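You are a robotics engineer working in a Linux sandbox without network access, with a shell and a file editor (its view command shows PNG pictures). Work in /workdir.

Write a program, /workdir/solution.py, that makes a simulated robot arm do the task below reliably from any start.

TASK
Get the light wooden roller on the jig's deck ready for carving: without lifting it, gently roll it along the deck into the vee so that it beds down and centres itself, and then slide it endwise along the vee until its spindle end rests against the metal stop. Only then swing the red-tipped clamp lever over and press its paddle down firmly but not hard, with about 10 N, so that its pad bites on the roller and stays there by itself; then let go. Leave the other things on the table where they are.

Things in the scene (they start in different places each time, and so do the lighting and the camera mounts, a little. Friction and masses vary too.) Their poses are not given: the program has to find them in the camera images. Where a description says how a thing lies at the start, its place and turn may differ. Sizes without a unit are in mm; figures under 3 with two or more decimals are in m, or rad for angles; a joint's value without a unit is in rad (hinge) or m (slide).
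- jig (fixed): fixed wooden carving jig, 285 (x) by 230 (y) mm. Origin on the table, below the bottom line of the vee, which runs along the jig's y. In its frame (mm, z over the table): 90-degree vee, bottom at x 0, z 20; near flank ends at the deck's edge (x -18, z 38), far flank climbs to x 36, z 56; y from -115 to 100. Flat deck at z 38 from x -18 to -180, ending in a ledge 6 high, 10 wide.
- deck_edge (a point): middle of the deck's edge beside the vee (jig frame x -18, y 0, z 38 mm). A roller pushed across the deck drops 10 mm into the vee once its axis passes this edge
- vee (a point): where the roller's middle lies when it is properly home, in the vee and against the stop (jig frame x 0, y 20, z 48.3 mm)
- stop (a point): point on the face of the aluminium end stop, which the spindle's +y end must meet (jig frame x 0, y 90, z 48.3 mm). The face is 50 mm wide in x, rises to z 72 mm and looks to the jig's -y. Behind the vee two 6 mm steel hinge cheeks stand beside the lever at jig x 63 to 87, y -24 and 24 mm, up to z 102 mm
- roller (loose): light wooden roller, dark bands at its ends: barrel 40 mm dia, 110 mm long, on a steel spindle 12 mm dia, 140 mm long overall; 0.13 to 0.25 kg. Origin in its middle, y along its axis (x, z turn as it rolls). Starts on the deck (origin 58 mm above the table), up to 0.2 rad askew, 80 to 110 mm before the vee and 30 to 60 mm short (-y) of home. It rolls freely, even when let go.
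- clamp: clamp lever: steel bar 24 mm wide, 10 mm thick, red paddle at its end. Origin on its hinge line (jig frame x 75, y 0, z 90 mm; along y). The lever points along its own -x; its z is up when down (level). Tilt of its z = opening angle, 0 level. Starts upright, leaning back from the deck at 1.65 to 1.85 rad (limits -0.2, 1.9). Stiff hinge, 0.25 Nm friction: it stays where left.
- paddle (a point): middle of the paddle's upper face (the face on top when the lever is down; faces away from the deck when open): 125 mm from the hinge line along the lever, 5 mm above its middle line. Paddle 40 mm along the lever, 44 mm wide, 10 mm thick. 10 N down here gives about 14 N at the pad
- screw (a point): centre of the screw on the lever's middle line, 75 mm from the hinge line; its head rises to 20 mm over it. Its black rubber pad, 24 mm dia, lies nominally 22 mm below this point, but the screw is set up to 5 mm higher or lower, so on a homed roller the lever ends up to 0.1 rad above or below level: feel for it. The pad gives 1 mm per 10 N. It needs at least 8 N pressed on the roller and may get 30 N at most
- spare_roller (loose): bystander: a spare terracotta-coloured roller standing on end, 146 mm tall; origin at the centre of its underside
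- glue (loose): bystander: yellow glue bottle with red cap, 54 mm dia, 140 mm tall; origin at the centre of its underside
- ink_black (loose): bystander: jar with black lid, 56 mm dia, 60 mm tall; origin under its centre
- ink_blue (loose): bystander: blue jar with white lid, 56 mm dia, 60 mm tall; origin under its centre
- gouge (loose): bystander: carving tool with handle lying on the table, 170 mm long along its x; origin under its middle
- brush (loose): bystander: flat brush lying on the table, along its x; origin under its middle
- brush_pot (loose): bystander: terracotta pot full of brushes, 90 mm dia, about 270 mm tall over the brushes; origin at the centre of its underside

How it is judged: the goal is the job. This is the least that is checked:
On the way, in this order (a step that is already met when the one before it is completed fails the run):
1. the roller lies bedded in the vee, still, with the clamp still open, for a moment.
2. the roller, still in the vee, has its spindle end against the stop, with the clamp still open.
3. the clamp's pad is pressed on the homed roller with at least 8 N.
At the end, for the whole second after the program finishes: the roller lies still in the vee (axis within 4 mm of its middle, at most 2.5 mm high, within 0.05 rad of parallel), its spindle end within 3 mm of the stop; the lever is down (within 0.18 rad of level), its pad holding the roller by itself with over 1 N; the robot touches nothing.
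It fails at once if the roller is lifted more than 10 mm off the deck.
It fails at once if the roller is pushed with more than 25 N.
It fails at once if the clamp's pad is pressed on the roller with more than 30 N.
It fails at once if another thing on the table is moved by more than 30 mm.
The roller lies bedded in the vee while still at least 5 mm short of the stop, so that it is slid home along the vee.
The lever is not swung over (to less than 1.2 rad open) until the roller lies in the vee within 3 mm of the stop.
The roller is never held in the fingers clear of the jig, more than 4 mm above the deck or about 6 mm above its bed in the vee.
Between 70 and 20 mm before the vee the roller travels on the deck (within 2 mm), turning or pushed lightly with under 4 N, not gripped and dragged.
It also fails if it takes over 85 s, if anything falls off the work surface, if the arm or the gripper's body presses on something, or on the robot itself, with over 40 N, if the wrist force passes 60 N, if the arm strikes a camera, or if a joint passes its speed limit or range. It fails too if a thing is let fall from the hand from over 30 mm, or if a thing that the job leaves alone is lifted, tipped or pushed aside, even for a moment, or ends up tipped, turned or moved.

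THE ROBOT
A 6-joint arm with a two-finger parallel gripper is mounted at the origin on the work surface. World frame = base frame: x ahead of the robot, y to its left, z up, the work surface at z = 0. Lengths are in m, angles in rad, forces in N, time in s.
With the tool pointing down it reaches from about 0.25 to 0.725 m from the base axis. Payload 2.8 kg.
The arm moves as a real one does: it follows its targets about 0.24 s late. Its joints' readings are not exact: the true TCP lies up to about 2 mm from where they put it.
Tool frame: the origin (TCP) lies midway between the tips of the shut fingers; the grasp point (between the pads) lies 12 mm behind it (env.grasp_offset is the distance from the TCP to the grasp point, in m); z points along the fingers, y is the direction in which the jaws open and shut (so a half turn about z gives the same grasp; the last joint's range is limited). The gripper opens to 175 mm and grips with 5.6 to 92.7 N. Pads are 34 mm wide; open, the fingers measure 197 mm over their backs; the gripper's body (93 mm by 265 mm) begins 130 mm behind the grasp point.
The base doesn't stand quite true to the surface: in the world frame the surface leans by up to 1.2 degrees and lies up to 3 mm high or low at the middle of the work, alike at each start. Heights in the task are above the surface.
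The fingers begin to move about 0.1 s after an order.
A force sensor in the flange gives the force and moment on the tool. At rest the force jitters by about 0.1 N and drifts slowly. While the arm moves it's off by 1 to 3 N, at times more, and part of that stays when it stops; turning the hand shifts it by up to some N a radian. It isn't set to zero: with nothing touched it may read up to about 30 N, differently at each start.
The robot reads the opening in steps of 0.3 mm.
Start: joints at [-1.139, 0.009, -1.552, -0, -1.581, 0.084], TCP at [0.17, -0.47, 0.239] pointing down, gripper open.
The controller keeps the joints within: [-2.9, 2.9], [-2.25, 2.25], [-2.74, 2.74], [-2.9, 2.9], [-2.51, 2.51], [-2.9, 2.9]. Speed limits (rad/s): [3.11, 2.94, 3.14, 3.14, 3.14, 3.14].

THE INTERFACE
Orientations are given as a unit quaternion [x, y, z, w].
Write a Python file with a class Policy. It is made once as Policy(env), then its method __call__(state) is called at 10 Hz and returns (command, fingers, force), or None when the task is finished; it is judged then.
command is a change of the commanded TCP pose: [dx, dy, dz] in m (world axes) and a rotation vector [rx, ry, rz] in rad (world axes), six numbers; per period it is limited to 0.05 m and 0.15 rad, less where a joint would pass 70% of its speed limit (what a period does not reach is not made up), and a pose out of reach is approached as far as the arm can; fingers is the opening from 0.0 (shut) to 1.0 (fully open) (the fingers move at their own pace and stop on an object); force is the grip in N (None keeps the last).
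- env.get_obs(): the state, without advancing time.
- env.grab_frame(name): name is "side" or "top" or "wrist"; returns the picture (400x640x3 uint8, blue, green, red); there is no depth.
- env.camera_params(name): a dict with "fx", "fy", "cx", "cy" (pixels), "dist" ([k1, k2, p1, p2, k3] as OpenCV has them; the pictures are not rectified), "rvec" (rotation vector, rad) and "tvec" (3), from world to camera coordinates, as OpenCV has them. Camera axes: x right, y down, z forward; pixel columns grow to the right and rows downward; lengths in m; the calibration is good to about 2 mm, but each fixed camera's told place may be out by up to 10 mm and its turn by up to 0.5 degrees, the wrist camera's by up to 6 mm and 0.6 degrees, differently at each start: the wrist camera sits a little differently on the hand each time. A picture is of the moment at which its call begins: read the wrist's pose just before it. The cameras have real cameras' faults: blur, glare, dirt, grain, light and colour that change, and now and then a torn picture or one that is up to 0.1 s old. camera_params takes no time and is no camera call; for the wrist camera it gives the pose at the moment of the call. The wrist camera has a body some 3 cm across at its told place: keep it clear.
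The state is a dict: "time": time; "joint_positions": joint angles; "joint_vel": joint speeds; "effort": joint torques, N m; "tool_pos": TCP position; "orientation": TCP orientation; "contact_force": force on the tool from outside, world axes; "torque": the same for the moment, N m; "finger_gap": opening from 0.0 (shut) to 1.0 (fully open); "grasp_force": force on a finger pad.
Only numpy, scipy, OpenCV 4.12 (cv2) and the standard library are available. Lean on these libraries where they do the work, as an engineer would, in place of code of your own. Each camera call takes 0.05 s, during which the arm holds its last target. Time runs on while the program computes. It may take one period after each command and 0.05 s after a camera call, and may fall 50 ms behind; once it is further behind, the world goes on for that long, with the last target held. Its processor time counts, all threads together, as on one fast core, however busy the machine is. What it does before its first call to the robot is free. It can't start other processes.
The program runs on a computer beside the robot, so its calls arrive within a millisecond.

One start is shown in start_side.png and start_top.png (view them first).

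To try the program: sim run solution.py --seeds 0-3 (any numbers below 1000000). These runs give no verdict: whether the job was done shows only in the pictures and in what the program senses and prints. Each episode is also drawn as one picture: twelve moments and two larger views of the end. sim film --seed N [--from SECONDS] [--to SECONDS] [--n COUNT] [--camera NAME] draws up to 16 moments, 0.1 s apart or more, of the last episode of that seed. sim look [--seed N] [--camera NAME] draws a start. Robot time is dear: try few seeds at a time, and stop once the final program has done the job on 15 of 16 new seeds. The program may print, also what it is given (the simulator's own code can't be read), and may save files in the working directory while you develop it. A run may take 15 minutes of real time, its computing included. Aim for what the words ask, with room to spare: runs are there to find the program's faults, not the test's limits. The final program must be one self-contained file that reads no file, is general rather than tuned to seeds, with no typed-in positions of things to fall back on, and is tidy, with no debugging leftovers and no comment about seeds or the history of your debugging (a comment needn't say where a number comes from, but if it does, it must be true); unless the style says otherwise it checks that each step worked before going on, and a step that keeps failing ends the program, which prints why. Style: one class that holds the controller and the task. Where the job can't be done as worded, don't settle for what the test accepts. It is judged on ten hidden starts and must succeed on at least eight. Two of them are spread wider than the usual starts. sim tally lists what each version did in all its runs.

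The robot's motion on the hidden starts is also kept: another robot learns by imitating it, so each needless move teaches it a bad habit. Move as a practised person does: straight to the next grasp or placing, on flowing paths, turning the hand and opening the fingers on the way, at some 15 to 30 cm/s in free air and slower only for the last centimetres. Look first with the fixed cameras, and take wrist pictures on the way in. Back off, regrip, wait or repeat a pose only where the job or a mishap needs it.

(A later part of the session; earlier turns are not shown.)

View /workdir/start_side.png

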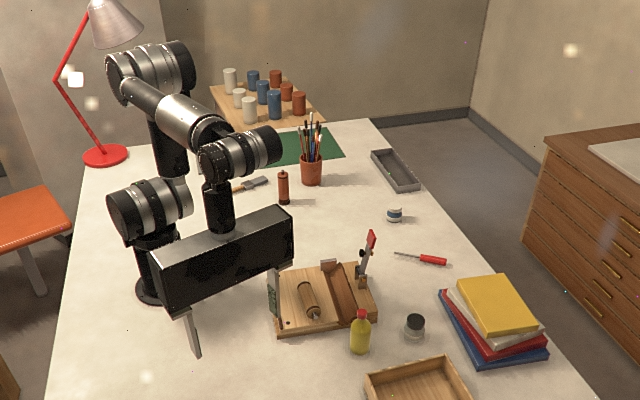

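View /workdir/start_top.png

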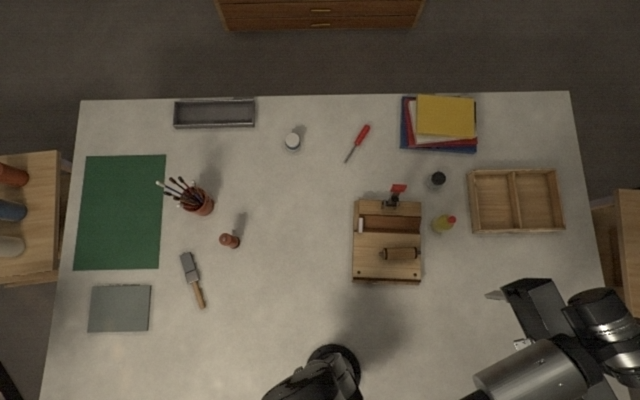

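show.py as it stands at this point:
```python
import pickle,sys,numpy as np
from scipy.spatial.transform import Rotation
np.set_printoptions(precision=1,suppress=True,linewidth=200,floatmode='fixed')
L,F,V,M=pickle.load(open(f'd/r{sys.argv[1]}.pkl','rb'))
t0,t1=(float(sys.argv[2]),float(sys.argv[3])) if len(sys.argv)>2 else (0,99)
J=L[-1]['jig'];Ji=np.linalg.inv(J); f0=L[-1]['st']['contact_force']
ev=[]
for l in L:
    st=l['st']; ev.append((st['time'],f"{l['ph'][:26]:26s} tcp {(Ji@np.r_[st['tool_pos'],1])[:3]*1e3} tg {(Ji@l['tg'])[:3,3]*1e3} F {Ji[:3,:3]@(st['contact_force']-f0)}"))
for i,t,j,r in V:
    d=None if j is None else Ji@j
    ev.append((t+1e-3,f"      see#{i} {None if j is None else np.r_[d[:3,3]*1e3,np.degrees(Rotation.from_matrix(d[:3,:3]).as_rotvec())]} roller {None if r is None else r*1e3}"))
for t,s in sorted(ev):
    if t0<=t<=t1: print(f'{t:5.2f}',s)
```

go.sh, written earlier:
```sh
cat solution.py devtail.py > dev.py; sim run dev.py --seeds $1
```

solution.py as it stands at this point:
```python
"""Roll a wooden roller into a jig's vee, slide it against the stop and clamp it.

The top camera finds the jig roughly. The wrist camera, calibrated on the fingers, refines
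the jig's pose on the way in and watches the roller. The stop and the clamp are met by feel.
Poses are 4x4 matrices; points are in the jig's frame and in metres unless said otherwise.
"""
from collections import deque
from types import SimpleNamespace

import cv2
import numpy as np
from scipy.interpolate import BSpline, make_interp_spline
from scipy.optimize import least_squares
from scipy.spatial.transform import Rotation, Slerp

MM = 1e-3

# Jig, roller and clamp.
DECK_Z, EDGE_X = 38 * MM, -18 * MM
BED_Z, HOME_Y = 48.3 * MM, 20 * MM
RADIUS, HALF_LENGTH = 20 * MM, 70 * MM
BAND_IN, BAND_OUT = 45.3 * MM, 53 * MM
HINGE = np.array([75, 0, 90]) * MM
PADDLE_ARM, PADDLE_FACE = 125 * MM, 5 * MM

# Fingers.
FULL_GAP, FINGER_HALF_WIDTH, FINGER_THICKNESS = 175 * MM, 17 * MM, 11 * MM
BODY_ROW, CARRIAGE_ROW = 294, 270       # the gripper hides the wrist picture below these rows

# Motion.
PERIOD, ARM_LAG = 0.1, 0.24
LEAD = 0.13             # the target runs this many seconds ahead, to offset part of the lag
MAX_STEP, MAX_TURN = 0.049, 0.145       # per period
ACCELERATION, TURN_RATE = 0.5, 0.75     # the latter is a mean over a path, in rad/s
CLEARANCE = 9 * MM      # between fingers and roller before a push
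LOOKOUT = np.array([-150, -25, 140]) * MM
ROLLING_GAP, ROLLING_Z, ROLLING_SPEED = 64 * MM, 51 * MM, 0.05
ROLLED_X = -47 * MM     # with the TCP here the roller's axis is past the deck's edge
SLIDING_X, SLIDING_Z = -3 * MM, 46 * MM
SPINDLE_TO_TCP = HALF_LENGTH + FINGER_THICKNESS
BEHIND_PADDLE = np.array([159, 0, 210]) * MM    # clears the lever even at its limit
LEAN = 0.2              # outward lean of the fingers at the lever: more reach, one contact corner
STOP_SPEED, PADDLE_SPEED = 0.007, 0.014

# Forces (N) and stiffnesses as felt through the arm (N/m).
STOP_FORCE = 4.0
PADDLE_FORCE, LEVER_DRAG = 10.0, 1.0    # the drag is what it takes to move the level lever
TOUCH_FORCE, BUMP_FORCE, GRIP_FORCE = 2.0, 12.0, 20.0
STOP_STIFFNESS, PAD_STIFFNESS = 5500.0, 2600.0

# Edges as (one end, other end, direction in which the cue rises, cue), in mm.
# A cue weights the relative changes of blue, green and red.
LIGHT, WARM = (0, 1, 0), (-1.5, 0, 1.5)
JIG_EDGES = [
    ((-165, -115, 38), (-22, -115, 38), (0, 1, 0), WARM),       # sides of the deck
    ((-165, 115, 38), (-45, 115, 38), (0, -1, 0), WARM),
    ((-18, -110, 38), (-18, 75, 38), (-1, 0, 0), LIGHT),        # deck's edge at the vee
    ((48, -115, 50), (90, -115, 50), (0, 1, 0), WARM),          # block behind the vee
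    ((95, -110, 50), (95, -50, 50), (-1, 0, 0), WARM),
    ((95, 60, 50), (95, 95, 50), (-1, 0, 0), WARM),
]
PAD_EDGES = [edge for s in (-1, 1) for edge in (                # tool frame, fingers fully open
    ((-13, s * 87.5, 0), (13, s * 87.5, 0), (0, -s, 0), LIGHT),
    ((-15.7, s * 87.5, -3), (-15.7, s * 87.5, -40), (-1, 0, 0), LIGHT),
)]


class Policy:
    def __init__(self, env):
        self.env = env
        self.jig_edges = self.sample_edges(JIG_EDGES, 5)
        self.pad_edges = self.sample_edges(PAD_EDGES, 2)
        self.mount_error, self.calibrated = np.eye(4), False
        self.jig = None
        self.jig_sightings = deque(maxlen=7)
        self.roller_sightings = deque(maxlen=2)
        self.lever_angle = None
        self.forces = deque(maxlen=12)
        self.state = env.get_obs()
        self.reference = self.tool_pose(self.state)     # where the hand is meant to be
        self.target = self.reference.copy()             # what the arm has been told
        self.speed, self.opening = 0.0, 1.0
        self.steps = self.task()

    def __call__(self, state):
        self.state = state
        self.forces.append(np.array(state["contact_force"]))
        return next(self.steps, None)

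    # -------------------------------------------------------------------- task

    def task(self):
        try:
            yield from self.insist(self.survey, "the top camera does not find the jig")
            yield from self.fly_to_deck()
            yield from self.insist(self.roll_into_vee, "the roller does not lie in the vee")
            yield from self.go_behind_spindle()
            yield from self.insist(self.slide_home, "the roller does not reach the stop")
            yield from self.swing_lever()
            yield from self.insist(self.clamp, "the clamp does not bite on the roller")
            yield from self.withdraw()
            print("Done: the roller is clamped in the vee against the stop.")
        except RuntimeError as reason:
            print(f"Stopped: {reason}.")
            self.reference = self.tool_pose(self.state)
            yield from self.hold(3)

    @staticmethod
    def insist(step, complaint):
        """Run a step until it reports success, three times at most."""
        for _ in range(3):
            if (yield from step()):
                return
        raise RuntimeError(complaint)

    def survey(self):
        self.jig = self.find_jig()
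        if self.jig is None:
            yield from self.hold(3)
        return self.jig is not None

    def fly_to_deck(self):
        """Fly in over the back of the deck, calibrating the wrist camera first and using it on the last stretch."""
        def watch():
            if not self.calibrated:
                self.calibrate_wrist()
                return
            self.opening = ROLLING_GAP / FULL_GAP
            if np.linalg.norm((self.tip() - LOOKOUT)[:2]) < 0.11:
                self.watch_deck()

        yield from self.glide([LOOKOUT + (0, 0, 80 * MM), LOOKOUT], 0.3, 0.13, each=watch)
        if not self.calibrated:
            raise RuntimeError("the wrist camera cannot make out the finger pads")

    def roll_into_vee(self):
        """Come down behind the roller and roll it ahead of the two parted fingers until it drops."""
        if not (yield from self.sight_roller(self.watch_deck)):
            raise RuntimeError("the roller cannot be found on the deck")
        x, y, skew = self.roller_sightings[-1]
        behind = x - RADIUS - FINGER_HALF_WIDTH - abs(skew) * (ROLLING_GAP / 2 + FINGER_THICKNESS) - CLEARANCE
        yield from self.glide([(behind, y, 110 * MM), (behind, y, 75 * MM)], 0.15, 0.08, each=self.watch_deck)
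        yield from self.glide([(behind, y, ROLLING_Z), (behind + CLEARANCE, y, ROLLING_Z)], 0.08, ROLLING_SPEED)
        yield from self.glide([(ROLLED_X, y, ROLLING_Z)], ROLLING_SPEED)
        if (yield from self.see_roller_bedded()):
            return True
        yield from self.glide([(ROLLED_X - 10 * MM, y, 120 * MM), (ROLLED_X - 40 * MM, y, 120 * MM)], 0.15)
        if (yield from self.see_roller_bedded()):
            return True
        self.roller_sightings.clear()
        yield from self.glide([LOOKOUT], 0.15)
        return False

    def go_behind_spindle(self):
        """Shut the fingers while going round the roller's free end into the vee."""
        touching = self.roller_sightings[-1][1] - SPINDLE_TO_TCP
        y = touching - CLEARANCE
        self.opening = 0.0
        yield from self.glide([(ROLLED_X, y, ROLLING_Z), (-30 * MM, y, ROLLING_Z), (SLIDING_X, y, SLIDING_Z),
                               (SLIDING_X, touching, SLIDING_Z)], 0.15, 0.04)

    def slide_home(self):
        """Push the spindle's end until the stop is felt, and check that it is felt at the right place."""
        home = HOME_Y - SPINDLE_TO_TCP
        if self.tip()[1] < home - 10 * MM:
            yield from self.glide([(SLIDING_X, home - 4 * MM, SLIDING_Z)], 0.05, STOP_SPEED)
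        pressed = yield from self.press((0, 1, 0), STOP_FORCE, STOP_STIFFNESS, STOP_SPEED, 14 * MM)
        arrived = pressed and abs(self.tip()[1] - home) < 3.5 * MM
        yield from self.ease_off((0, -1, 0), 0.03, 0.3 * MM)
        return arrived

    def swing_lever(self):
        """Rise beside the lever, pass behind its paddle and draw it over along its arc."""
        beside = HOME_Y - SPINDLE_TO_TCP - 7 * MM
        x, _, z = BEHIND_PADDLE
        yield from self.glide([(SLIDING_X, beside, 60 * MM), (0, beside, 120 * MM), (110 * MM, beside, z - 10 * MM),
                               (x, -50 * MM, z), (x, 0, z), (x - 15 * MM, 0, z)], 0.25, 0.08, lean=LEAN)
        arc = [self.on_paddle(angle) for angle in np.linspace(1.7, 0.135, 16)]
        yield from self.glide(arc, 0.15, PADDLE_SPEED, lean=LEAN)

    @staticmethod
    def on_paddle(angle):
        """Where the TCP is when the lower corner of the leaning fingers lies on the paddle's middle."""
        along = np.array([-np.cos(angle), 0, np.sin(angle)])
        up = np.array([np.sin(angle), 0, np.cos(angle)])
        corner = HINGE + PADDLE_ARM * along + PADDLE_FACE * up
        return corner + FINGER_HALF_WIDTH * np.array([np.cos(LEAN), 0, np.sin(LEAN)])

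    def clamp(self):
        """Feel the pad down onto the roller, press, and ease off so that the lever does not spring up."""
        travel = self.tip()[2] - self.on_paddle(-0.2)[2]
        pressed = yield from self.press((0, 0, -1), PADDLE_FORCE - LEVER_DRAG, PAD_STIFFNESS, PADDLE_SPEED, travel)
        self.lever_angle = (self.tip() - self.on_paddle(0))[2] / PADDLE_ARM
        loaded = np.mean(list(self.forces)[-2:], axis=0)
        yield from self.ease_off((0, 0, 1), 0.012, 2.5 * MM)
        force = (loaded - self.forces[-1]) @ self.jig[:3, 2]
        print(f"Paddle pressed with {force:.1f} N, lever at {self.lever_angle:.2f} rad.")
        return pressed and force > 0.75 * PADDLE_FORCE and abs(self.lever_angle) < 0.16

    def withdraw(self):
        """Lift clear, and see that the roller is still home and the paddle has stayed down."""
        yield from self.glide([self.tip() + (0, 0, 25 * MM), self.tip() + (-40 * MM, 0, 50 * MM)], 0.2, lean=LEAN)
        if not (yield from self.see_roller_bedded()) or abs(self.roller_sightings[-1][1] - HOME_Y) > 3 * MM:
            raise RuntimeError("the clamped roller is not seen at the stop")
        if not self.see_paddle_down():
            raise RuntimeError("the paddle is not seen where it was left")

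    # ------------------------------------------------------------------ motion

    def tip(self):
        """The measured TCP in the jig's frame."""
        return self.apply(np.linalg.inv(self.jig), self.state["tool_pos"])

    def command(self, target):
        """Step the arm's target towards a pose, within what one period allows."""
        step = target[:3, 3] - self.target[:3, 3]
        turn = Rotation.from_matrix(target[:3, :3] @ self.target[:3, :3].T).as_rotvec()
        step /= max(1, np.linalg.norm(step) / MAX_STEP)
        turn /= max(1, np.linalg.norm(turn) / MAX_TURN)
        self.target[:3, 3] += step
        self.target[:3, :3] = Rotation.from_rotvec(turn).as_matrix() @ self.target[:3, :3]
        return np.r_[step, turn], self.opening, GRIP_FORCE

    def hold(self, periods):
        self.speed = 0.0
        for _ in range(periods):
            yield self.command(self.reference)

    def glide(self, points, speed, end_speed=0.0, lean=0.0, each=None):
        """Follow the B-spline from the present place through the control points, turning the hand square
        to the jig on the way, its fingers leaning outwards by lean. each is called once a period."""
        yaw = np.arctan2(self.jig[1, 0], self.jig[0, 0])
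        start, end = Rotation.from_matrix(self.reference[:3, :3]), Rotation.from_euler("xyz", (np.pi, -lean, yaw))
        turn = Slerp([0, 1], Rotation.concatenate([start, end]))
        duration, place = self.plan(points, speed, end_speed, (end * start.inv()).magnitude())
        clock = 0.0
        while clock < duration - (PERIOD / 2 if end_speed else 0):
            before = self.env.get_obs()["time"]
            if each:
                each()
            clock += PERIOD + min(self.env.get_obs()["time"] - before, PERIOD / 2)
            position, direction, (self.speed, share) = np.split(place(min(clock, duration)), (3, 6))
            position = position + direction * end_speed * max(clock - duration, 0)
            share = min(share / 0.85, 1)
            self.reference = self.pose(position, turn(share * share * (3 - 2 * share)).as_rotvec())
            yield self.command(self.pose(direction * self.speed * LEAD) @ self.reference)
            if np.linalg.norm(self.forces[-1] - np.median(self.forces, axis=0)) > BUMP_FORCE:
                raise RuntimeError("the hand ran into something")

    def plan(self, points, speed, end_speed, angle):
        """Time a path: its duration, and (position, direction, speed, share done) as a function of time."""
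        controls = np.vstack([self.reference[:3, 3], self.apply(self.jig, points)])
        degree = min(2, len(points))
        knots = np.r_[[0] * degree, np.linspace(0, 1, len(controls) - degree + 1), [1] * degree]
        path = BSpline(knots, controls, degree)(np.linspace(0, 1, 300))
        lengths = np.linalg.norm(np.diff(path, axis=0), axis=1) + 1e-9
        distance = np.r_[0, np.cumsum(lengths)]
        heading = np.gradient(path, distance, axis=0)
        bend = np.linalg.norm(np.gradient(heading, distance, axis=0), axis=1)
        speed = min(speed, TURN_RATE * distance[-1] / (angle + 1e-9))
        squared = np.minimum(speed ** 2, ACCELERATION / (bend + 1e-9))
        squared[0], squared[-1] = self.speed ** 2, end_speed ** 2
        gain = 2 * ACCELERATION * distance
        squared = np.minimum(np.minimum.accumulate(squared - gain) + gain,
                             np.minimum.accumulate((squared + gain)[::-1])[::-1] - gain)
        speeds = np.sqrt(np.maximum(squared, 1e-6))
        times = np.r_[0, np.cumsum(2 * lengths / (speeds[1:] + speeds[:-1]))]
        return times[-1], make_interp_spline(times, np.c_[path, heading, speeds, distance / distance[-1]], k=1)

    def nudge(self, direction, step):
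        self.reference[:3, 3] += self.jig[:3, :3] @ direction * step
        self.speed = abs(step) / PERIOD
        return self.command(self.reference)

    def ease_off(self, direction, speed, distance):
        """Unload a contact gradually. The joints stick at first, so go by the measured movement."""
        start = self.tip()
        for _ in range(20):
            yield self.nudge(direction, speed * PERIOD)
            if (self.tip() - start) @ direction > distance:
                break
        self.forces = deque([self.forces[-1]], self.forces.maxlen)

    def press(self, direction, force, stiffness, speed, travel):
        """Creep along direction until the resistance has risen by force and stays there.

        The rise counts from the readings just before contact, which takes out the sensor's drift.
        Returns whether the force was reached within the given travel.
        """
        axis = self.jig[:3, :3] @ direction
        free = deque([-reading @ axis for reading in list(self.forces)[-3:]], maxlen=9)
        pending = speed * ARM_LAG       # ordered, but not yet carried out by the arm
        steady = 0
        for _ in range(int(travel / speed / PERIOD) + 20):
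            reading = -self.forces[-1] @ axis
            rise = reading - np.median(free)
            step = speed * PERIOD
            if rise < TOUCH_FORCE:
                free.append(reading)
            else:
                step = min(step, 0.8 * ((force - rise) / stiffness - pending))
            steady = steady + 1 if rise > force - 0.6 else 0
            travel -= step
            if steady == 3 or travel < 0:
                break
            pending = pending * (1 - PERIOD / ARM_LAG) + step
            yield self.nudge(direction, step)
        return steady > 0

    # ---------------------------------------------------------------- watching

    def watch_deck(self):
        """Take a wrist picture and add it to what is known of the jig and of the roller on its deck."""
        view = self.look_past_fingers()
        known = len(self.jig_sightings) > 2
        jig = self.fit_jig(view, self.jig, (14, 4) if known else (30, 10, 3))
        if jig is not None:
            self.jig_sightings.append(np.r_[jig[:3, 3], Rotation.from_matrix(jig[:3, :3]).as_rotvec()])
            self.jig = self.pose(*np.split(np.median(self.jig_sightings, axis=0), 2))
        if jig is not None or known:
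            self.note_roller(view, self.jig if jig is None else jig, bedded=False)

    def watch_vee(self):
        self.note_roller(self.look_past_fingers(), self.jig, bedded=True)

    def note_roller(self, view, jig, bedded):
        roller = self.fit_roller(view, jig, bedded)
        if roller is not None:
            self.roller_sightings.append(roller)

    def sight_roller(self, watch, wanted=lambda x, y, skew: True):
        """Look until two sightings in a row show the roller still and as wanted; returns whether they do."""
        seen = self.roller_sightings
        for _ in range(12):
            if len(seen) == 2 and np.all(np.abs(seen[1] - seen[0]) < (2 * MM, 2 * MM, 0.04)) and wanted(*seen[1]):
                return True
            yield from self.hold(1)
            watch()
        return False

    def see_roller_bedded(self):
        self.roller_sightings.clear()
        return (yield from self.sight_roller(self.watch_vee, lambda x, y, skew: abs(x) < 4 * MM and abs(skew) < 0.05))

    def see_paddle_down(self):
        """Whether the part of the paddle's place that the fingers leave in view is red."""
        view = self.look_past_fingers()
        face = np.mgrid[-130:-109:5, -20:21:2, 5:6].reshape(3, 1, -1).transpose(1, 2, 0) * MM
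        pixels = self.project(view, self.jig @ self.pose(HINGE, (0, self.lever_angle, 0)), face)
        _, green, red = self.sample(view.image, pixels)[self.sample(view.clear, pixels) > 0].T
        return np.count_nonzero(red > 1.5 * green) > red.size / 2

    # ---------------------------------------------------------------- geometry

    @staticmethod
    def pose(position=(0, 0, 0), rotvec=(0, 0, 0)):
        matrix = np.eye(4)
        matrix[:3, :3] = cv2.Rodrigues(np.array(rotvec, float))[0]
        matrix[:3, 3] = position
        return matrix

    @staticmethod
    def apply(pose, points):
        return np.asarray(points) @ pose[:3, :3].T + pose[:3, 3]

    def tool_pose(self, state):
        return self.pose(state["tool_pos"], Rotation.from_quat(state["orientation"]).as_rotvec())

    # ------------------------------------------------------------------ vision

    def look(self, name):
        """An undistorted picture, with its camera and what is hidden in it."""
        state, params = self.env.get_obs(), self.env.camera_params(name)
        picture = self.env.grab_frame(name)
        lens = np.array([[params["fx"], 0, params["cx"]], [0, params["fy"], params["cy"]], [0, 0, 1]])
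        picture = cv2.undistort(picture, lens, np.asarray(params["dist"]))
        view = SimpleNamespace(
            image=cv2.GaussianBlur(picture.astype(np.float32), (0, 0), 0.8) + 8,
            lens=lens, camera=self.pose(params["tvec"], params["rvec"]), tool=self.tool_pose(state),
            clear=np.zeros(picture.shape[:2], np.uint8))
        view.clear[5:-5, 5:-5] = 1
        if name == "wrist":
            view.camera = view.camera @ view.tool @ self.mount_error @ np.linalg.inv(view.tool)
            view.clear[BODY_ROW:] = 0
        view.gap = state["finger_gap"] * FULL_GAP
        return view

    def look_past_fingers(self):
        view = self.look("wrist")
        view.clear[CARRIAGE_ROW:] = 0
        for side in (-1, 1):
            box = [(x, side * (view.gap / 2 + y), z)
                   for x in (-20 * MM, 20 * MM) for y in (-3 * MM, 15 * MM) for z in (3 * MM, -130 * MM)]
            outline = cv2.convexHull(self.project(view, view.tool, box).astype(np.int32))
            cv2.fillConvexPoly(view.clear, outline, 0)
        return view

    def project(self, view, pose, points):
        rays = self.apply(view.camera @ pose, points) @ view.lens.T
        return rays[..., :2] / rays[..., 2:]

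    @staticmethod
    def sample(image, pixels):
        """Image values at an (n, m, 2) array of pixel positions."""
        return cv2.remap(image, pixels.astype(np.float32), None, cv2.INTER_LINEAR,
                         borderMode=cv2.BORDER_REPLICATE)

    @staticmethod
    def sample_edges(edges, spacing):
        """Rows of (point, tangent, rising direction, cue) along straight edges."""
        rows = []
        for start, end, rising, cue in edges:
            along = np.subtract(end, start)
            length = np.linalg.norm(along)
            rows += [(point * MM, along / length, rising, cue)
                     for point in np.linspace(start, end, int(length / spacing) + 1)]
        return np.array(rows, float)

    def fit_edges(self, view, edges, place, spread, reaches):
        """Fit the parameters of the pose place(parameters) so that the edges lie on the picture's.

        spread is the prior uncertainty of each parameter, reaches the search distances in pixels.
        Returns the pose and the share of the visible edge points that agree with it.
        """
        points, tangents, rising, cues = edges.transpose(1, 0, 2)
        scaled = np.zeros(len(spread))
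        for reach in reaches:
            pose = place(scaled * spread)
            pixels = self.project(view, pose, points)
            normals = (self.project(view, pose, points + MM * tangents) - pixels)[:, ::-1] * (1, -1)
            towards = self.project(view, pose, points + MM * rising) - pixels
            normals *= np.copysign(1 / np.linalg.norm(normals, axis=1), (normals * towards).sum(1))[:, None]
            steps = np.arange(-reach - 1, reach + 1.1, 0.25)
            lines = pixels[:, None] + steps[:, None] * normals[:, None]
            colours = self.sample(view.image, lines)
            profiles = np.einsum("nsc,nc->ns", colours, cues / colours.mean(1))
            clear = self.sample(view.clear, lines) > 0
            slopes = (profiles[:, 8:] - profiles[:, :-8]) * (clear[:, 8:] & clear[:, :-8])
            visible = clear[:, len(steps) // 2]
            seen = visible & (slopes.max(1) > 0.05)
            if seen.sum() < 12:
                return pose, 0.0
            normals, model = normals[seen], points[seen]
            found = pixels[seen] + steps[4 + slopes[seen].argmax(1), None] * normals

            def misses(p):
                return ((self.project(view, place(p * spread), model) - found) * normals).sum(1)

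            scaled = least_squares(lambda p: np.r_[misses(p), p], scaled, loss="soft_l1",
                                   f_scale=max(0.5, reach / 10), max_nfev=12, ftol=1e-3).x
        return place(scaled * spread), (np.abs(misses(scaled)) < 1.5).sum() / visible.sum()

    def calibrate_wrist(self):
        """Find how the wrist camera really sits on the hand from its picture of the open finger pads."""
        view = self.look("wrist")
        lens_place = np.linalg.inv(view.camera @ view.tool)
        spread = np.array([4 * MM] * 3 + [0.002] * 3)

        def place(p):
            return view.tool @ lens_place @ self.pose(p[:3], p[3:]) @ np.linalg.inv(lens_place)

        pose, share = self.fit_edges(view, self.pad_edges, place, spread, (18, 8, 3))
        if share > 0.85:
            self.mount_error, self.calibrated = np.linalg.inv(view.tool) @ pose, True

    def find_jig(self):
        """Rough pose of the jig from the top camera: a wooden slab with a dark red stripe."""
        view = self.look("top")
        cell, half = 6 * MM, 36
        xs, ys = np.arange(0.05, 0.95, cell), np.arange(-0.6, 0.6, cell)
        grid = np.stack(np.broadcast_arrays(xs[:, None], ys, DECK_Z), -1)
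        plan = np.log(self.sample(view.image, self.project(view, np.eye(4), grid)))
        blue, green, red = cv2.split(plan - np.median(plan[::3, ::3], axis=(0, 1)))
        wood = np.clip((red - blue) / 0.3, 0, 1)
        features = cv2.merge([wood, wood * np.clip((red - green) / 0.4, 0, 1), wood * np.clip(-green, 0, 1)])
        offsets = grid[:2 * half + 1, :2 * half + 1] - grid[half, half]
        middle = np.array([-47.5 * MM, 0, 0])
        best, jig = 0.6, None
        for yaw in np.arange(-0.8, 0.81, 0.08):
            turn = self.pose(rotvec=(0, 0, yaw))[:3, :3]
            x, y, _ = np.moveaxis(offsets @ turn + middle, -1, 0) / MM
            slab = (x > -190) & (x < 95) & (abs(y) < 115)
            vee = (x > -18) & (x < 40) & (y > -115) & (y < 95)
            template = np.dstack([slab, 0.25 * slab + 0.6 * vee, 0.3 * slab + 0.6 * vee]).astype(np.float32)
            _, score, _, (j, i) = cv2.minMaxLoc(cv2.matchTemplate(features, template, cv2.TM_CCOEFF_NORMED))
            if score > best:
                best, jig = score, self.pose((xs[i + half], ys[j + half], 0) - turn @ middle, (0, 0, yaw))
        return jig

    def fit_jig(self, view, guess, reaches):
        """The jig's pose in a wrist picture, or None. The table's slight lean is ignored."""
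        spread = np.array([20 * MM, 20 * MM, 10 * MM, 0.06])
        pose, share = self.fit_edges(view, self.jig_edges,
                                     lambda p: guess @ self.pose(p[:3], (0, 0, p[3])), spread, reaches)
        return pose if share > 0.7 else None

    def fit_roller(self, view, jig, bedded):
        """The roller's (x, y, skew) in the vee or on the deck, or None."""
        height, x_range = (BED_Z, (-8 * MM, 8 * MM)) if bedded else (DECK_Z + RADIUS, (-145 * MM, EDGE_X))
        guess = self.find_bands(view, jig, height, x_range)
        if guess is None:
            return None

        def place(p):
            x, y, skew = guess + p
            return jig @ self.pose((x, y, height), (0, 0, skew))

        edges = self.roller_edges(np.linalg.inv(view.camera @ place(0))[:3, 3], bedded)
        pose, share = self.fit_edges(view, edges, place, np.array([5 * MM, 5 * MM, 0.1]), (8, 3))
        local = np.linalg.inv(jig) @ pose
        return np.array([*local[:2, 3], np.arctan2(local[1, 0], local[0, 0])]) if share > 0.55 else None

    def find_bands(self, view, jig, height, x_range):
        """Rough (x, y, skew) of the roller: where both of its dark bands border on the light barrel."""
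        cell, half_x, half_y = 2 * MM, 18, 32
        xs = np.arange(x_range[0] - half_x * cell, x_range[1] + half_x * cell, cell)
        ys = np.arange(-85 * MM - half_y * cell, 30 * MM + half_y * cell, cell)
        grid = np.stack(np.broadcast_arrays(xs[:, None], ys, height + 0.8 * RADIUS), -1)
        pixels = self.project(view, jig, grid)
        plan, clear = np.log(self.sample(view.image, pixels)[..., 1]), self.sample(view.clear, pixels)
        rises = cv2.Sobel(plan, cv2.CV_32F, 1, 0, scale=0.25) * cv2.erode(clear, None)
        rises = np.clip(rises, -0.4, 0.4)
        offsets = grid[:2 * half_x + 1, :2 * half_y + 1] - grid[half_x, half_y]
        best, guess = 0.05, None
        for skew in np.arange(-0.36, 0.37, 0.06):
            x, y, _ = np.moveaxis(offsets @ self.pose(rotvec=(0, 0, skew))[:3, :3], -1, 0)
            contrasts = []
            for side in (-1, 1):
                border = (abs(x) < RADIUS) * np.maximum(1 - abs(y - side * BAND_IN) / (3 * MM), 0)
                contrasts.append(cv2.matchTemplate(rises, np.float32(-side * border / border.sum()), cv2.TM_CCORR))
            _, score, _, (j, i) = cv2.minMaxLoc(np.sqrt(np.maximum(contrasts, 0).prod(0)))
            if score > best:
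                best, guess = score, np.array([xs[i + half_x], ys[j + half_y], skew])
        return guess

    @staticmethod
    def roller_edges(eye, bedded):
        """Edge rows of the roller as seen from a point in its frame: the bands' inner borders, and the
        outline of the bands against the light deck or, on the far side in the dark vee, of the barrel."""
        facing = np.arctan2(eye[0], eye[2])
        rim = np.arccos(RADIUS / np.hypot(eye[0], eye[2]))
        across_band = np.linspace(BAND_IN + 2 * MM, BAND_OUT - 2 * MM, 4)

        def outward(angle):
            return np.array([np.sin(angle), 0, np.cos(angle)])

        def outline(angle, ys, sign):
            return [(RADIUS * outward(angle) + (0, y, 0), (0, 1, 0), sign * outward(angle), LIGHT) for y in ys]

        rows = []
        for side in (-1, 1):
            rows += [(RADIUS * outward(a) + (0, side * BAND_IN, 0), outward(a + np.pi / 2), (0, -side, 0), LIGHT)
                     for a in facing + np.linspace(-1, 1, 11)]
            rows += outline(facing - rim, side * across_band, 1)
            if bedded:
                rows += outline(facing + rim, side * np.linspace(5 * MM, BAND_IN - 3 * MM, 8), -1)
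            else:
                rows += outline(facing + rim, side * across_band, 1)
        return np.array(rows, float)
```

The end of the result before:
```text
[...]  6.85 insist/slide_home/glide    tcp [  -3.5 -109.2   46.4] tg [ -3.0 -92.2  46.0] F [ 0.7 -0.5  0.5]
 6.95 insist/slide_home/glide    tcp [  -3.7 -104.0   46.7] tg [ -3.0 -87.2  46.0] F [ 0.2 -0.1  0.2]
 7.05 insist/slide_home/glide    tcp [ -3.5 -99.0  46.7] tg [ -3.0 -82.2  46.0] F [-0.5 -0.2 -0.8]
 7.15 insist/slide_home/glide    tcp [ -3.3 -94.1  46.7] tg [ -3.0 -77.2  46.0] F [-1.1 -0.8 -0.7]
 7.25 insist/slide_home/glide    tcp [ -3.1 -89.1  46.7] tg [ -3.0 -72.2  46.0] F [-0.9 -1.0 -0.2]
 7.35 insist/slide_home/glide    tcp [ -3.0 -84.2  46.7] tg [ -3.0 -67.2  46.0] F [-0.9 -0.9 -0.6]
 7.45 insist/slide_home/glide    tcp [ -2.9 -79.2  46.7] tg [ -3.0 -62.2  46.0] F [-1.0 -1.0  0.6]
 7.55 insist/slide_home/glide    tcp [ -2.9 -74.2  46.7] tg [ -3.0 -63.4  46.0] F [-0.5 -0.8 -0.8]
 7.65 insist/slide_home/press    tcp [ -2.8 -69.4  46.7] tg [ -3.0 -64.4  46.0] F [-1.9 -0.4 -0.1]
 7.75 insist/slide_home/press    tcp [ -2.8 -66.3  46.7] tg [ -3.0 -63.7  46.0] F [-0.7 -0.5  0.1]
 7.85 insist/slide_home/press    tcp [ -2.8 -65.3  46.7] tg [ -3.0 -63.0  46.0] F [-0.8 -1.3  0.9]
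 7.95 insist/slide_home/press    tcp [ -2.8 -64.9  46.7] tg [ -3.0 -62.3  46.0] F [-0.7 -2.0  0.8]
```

```bash
cd /workdir; python3 - <<'E'
s=open('solution.py').read()
def rp(a,b):
    global s
    assert a in s,a
    s=s.replace(a,b)
rp("deque(maxlen=7)","deque(maxlen=5)")
rp("(behind + CLEARANCE, y, ROLLING_Z)], 0.08, ROLLING_SPEED)","(behind + CLEARANCE, y, ROLLING_Z)], 0.08, ROLLING_SPEED,\n                              each=self.watch_deck)")
rp("< 3.5 * MM","< 4.5 * MM")
open('solution.py','w').write(s)
E
sh go.sh 111 | grep -v -e drawn -e printed;  python3 summ.py 27 27; python3 show.py 27 2.3 3.6 | cut -c1-125
```

```text
seed 111: ran (17.3 s)
  peaks (forces smoothed over 0.04 s; joint_speed as a share of its limit): {'wrist_N': 11.73, 'joint_speed': 0.21}
    Paddle pressed with 11.4 N, lever at 0.02 rad.
    Done: the roller is clamped in the vee against the stop.
    log 27
1 run
27 jig [560.9 -52.2   1.4   0.0   0.0   5.5] mount [-2.9  1.3 -0.8] frames 16 jigfits 9 fails 0 maxdev [2.0 3.0 2.8]
   deck [-86.3 -37.4 193.2] vee [ -0.8 -37.3  43.7] 2 end [ 0.8 19.1  3.1] stop [ -2.8 -61.7  46.7] F [-0.7 -7.8 -0.9] q3max -1.12 q6 [-0.3  0.2] roterr 0.001 waits 4
 2.30 insist/roll_into_vee/glide tcp [-147.8  -40.6  143.4] tg [-138.8  -36.7   81.6] F [-0.4 -0.3 -0.3]
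 2.30       see#6 None roller [-86.5 -37.7 191.5]
 2.30       see#6 [0.4 0.3 0.2 0.0 0.0 0.0] roller None
 2.45 insist/roll_into_vee/glide tcp [-143.4  -39.0  121.9] tg [-139.2  -36.8   66.3] F [-1.1  0.3 -1.2]
 2.45       see#7 None roller [-86.4 -37.6 193.5]
 2.45       see#7 [ 0.4 -0.0  0.0  0.0  0.0 -0.0] roller None
 2.60 insist/roll_into_vee/glide tcp [-140.7  -38.2   99.5] tg [-139.4  -36.9   57.2] F [-0.6  0.7 -0.1]
 2.60       see#8 None roller [-86.3 -37.6 193.9]
 2.60       see#8 [-0.0  0.0  0.0  0.0  0.0  0.0] roller None
 2.75 insist/roll_into_vee/glide tcp [-139.8  -37.7   80.6] tg [-135.0  -37.5   46.6] F [ 0.0 -0.2 -0.1]
 2.75       see#9 None roller [-86.1 -37.5 194.8]
 2.75       see#9 [-0.2 -0.1 -0.1  0.0  0.0  0.0] roller None
 2.90 insist/roll_into_vee/glide tcp [-139.2  -37.6   67.0] tg [-125.3  -37.4   51.0] F [-1.0  0.3 -1.3]
 2.90       see#10 None roller [-86.3 -37.4 193.2]
 2.90       see#10 [-0.0 -0.3 -0.1  0.0  0.0 -0.1] roller None
 3.05 insist/roll_into_vee/glide tcp [-136.7  -37.7   56.2] tg [-120.3  -37.4   51.0] F [-0.2  0.5 -0.8]
 3.15 insist/roll_into_vee/glide tcp [-135.0  -37.3   51.5] tg [-115.3  -37.4   51.0] F [-2.2  0.6 -1.8]
 3.25 insist/roll_into_vee/glide tcp [-129.0  -37.4   51.0] tg [-110.3  -37.4   51.0] F [-1.6  0.1 -1.5]
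 3.35 insist/roll_into_vee/glide tcp [-122.8  -37.7   51.5] tg [-105.3  -37.5   51.0] F [-1.2  0.2 -0.6]
 3.45 insist/roll_into_vee/glide tcp [-117.3  -37.7   51.6] tg [-100.3  -37.5   51.0] F [-2.1  1.2 -0.1]
 3.55 insist/roll_into_vee/glide tcp [-112.1  -37.8   51.7] tg [-95.3 -37.5  51.0] F [-1.4  0.3 -0.7]
```

```bash
cd /workdir; sim run solution.py --seeds 200-207 | tee o1.txt | grep -v -e drawn -e printed; sim run solution.py --seeds 208-215 | tee o2.txt | grep -v -e drawn -e printed; python3 -c "
import re,cv2,numpy as np
p=re.findall(r'/workdir/pics/\S+png',open('o1.txt').read()+open('o2.txt').read())
im=[cv2.imread(f)[700:1000,60:540] for f in p]
cv2.imwrite('v.png',np.vstack([np.hstack(im[i:i+4]) for i in range(0,16,4)]))"; sim tally | tail -2; sim film --seed 200 --from 2.8 --to 7.3 --n 16 --camera wrist; grep -n -i -e seed -e dbg -e 'open(' solution.py; awk 'length>120' solution.py
```

View /workdir/v.png

```text
seed 200: ran (18.1 s)
  peaks (forces smoothed over 0.04 s; joint_speed as a share of its limit): {'wrist_N': 11.04, 'joint_speed': 0.24}
    Paddle pressed with 10.4 N, lever at 0.00 rad.
    Done: the roller is clamped in the vee against the stop.
seed 201: ran (18.1 s)
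  peaks (forces smoothed over 0.04 s; joint_speed as a share of its limit): {'wrist_N': 11.29, 'joint_speed': 0.23}
    Paddle pressed with 10.6 N, lever at -0.03 rad.
    Done: the roller is clamped in the vee against the stop.
seed 202: ran (18.2 s)
  peaks (forces smoothed over 0.04 s; joint_speed as a share of its limit): {'wrist_N': 10.81, 'joint_speed': 0.2}
    Paddle pressed with 10.5 N, lever at -0.06 rad.
    Done: the roller is clamped in the vee against the stop.
seed 203: ran (18.35 s)
  peaks (forces smoothed over 0.04 s; joint_speed as a share of its limit): {'wrist_N': 11.77, 'joint_speed': 0.27}
    Paddle pressed with 11.1 N, lever at -0.07 rad.
    Done: the roller is clamped in the vee against the stop.
seed 204: ran (18.9 s)
  peaks (forces smoothed over 0.04 s; joint_speed as a share of its limit): {'wrist_N': 10.74, 'joint_speed': 0.28}
    Paddle pressed with 10.3 N, lever at -0.05 rad.
    Done: the roller is clamped in the vee against the stop.
seed 205: ran (18.4 s)
  peaks (forces smoothed over 0.04 s; joint_speed as a share of its limit): {'wrist_N': 10.67, 'joint_speed': 0.26}
    Paddle pressed with 10.4 N, lever at -0.07 rad.
    Done: the roller is clamped in the vee against the stop.
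seed 206: ran (18.3 s)
  peaks (forces smoothed over 0.04 s; joint_speed as a share of its limit): {'wrist_N': 11.31, 'joint_speed': 0.25}
    Paddle pressed with 10.0 N, lever at -0.06 rad.
    Done: the roller is clamped in the vee against the stop.
seed 207: ran (18.5 s)
  peaks (forces smoothed over 0.04 s; joint_speed as a share of its limit): {'wrist_N': 11.46, 'joint_speed': 0.31}
    Paddle pressed with 12.0 N, lever at -0.08 rad.
    Done: the roller is clamped in the vee against the stop.
8 run
seed 208: ran (17.3 s)
  peaks (forces smoothed over 0.04 s; joint_speed as a share of its limit): {'wrist_N': 12.94, 'joint_speed': 0.31}
    Paddle pressed with 11.5 N, lever at 0.03 rad.
    Done: the roller is clamped in the vee against the stop.
seed 209: ran (17.6 s)
  peaks (forces smoothed over 0.04 s; joint_speed as a share of its limit): {'wrist_N': 11.07, 'joint_speed': 0.25}
    Paddle pressed with 9.8 N, lever at 0.00 rad.
    Done: the roller is clamped in the vee against the stop.
seed 210: ran (18.7 s)
  peaks (forces smoothed over 0.04 s; joint_speed as a share of its limit): {'wrist_N': 11.25, 'joint_speed': 0.24}
    Paddle pressed with 10.5 N, lever at -0.03 rad.
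    Done: the roller is clamped in the vee against the stop.
seed 211: ran (17.85 s)
  peaks (forces smoothed over 0.04 s; joint_speed as a share of its limit): {'wrist_N': 10.77, 'joint_speed': 0.27}
    Paddle pressed with 9.7 N, lever at -0.03 rad.
    Done: the roller is clamped in the vee against the stop.
seed 212: ran (18.0 s)
  peaks (forces smoothed over 0.04 s; joint_speed as a share of its limit): {'wrist_N': 10.45, 'joint_speed': 0.21}
    Paddle pressed with 10.2 N, lever at -0.05 rad.
    Done: the roller is clamped in the vee against the stop.
seed 213: ran (17.6 s)
  peaks (forces smoothed over 0.04 s; joint_speed as a share of its limit): {'wrist_N': 11.56, 'joint_speed': 0.26}
    Paddle pressed with 10.7 N, lever at 0.05 rad.
    Done: the roller is clamped in the vee against the stop.
seed 214: ran (17.95 s)
  peaks (forces smoothed over 0.04 s; joint_speed as a share of its limit): {'wrist_N': 11.55, 'joint_speed': 0.21}
    Paddle pressed with 11.0 N, lever at -0.04 rad.
    Done: the roller is clamped in the vee against the stop.
seed 215: ran (17.6 s)
  peaks (forces smoothed over 0.04 s; joint_speed as a share of its limit): {'wrist_N': 11.11, 'joint_speed': 0.22}
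    Paddle pressed with 10.4 N, lever at 0.00 rad.
    Done: the roller is clamped in the vee against the stop.
8 run
version 11, dev.py: 1 runs, on seeds 111; peak wrist force 12 N, highest fall 2 mm, largest shift of a thing to be left alone 0 mm
version 12, solution.py as it stands: 16 runs, on seeds 200-215; peak wrist force 13 N, highest fall 2 mm, largest shift of a thing to be left alone 0 mm
picture: /workdir/pics/part_0_200.png
```

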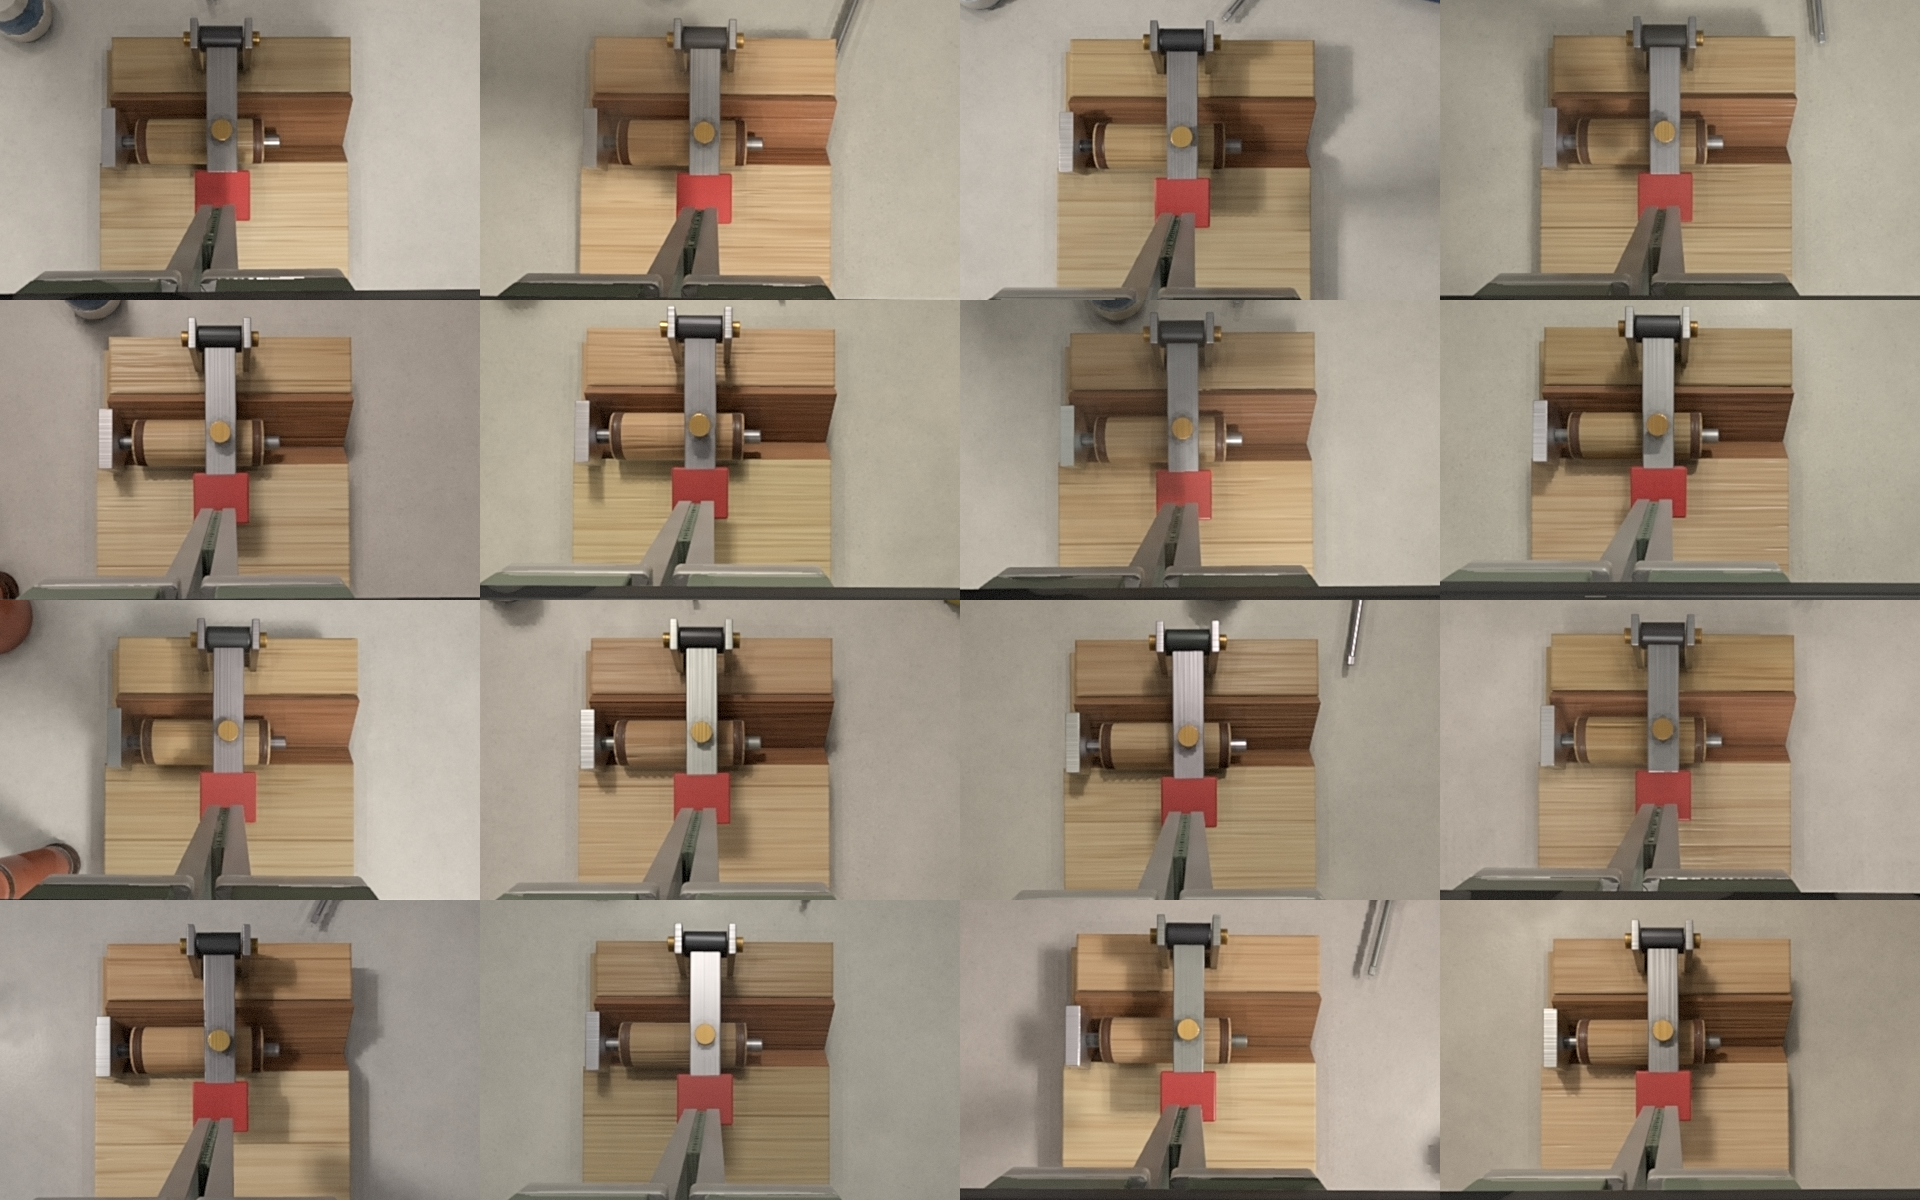

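View /workdir/pics/part_0_200.png

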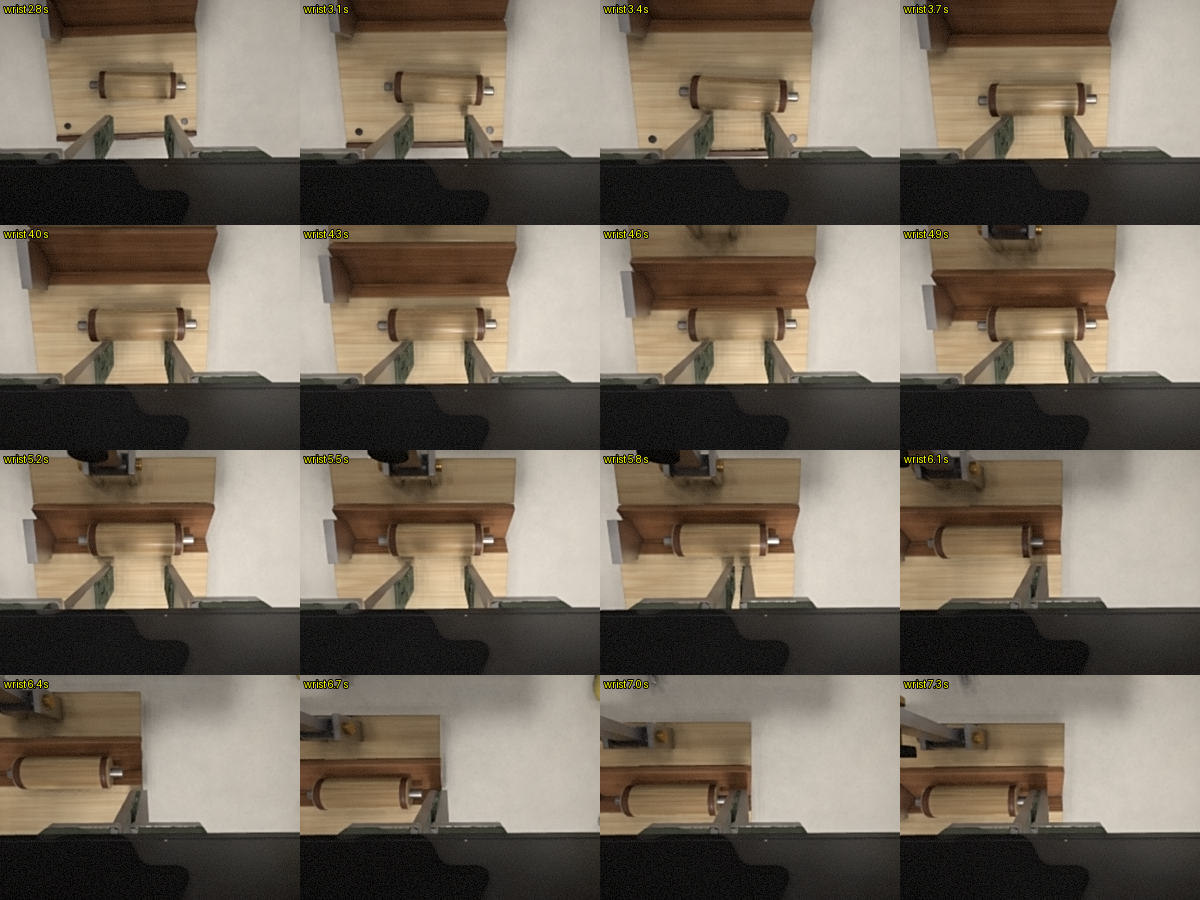

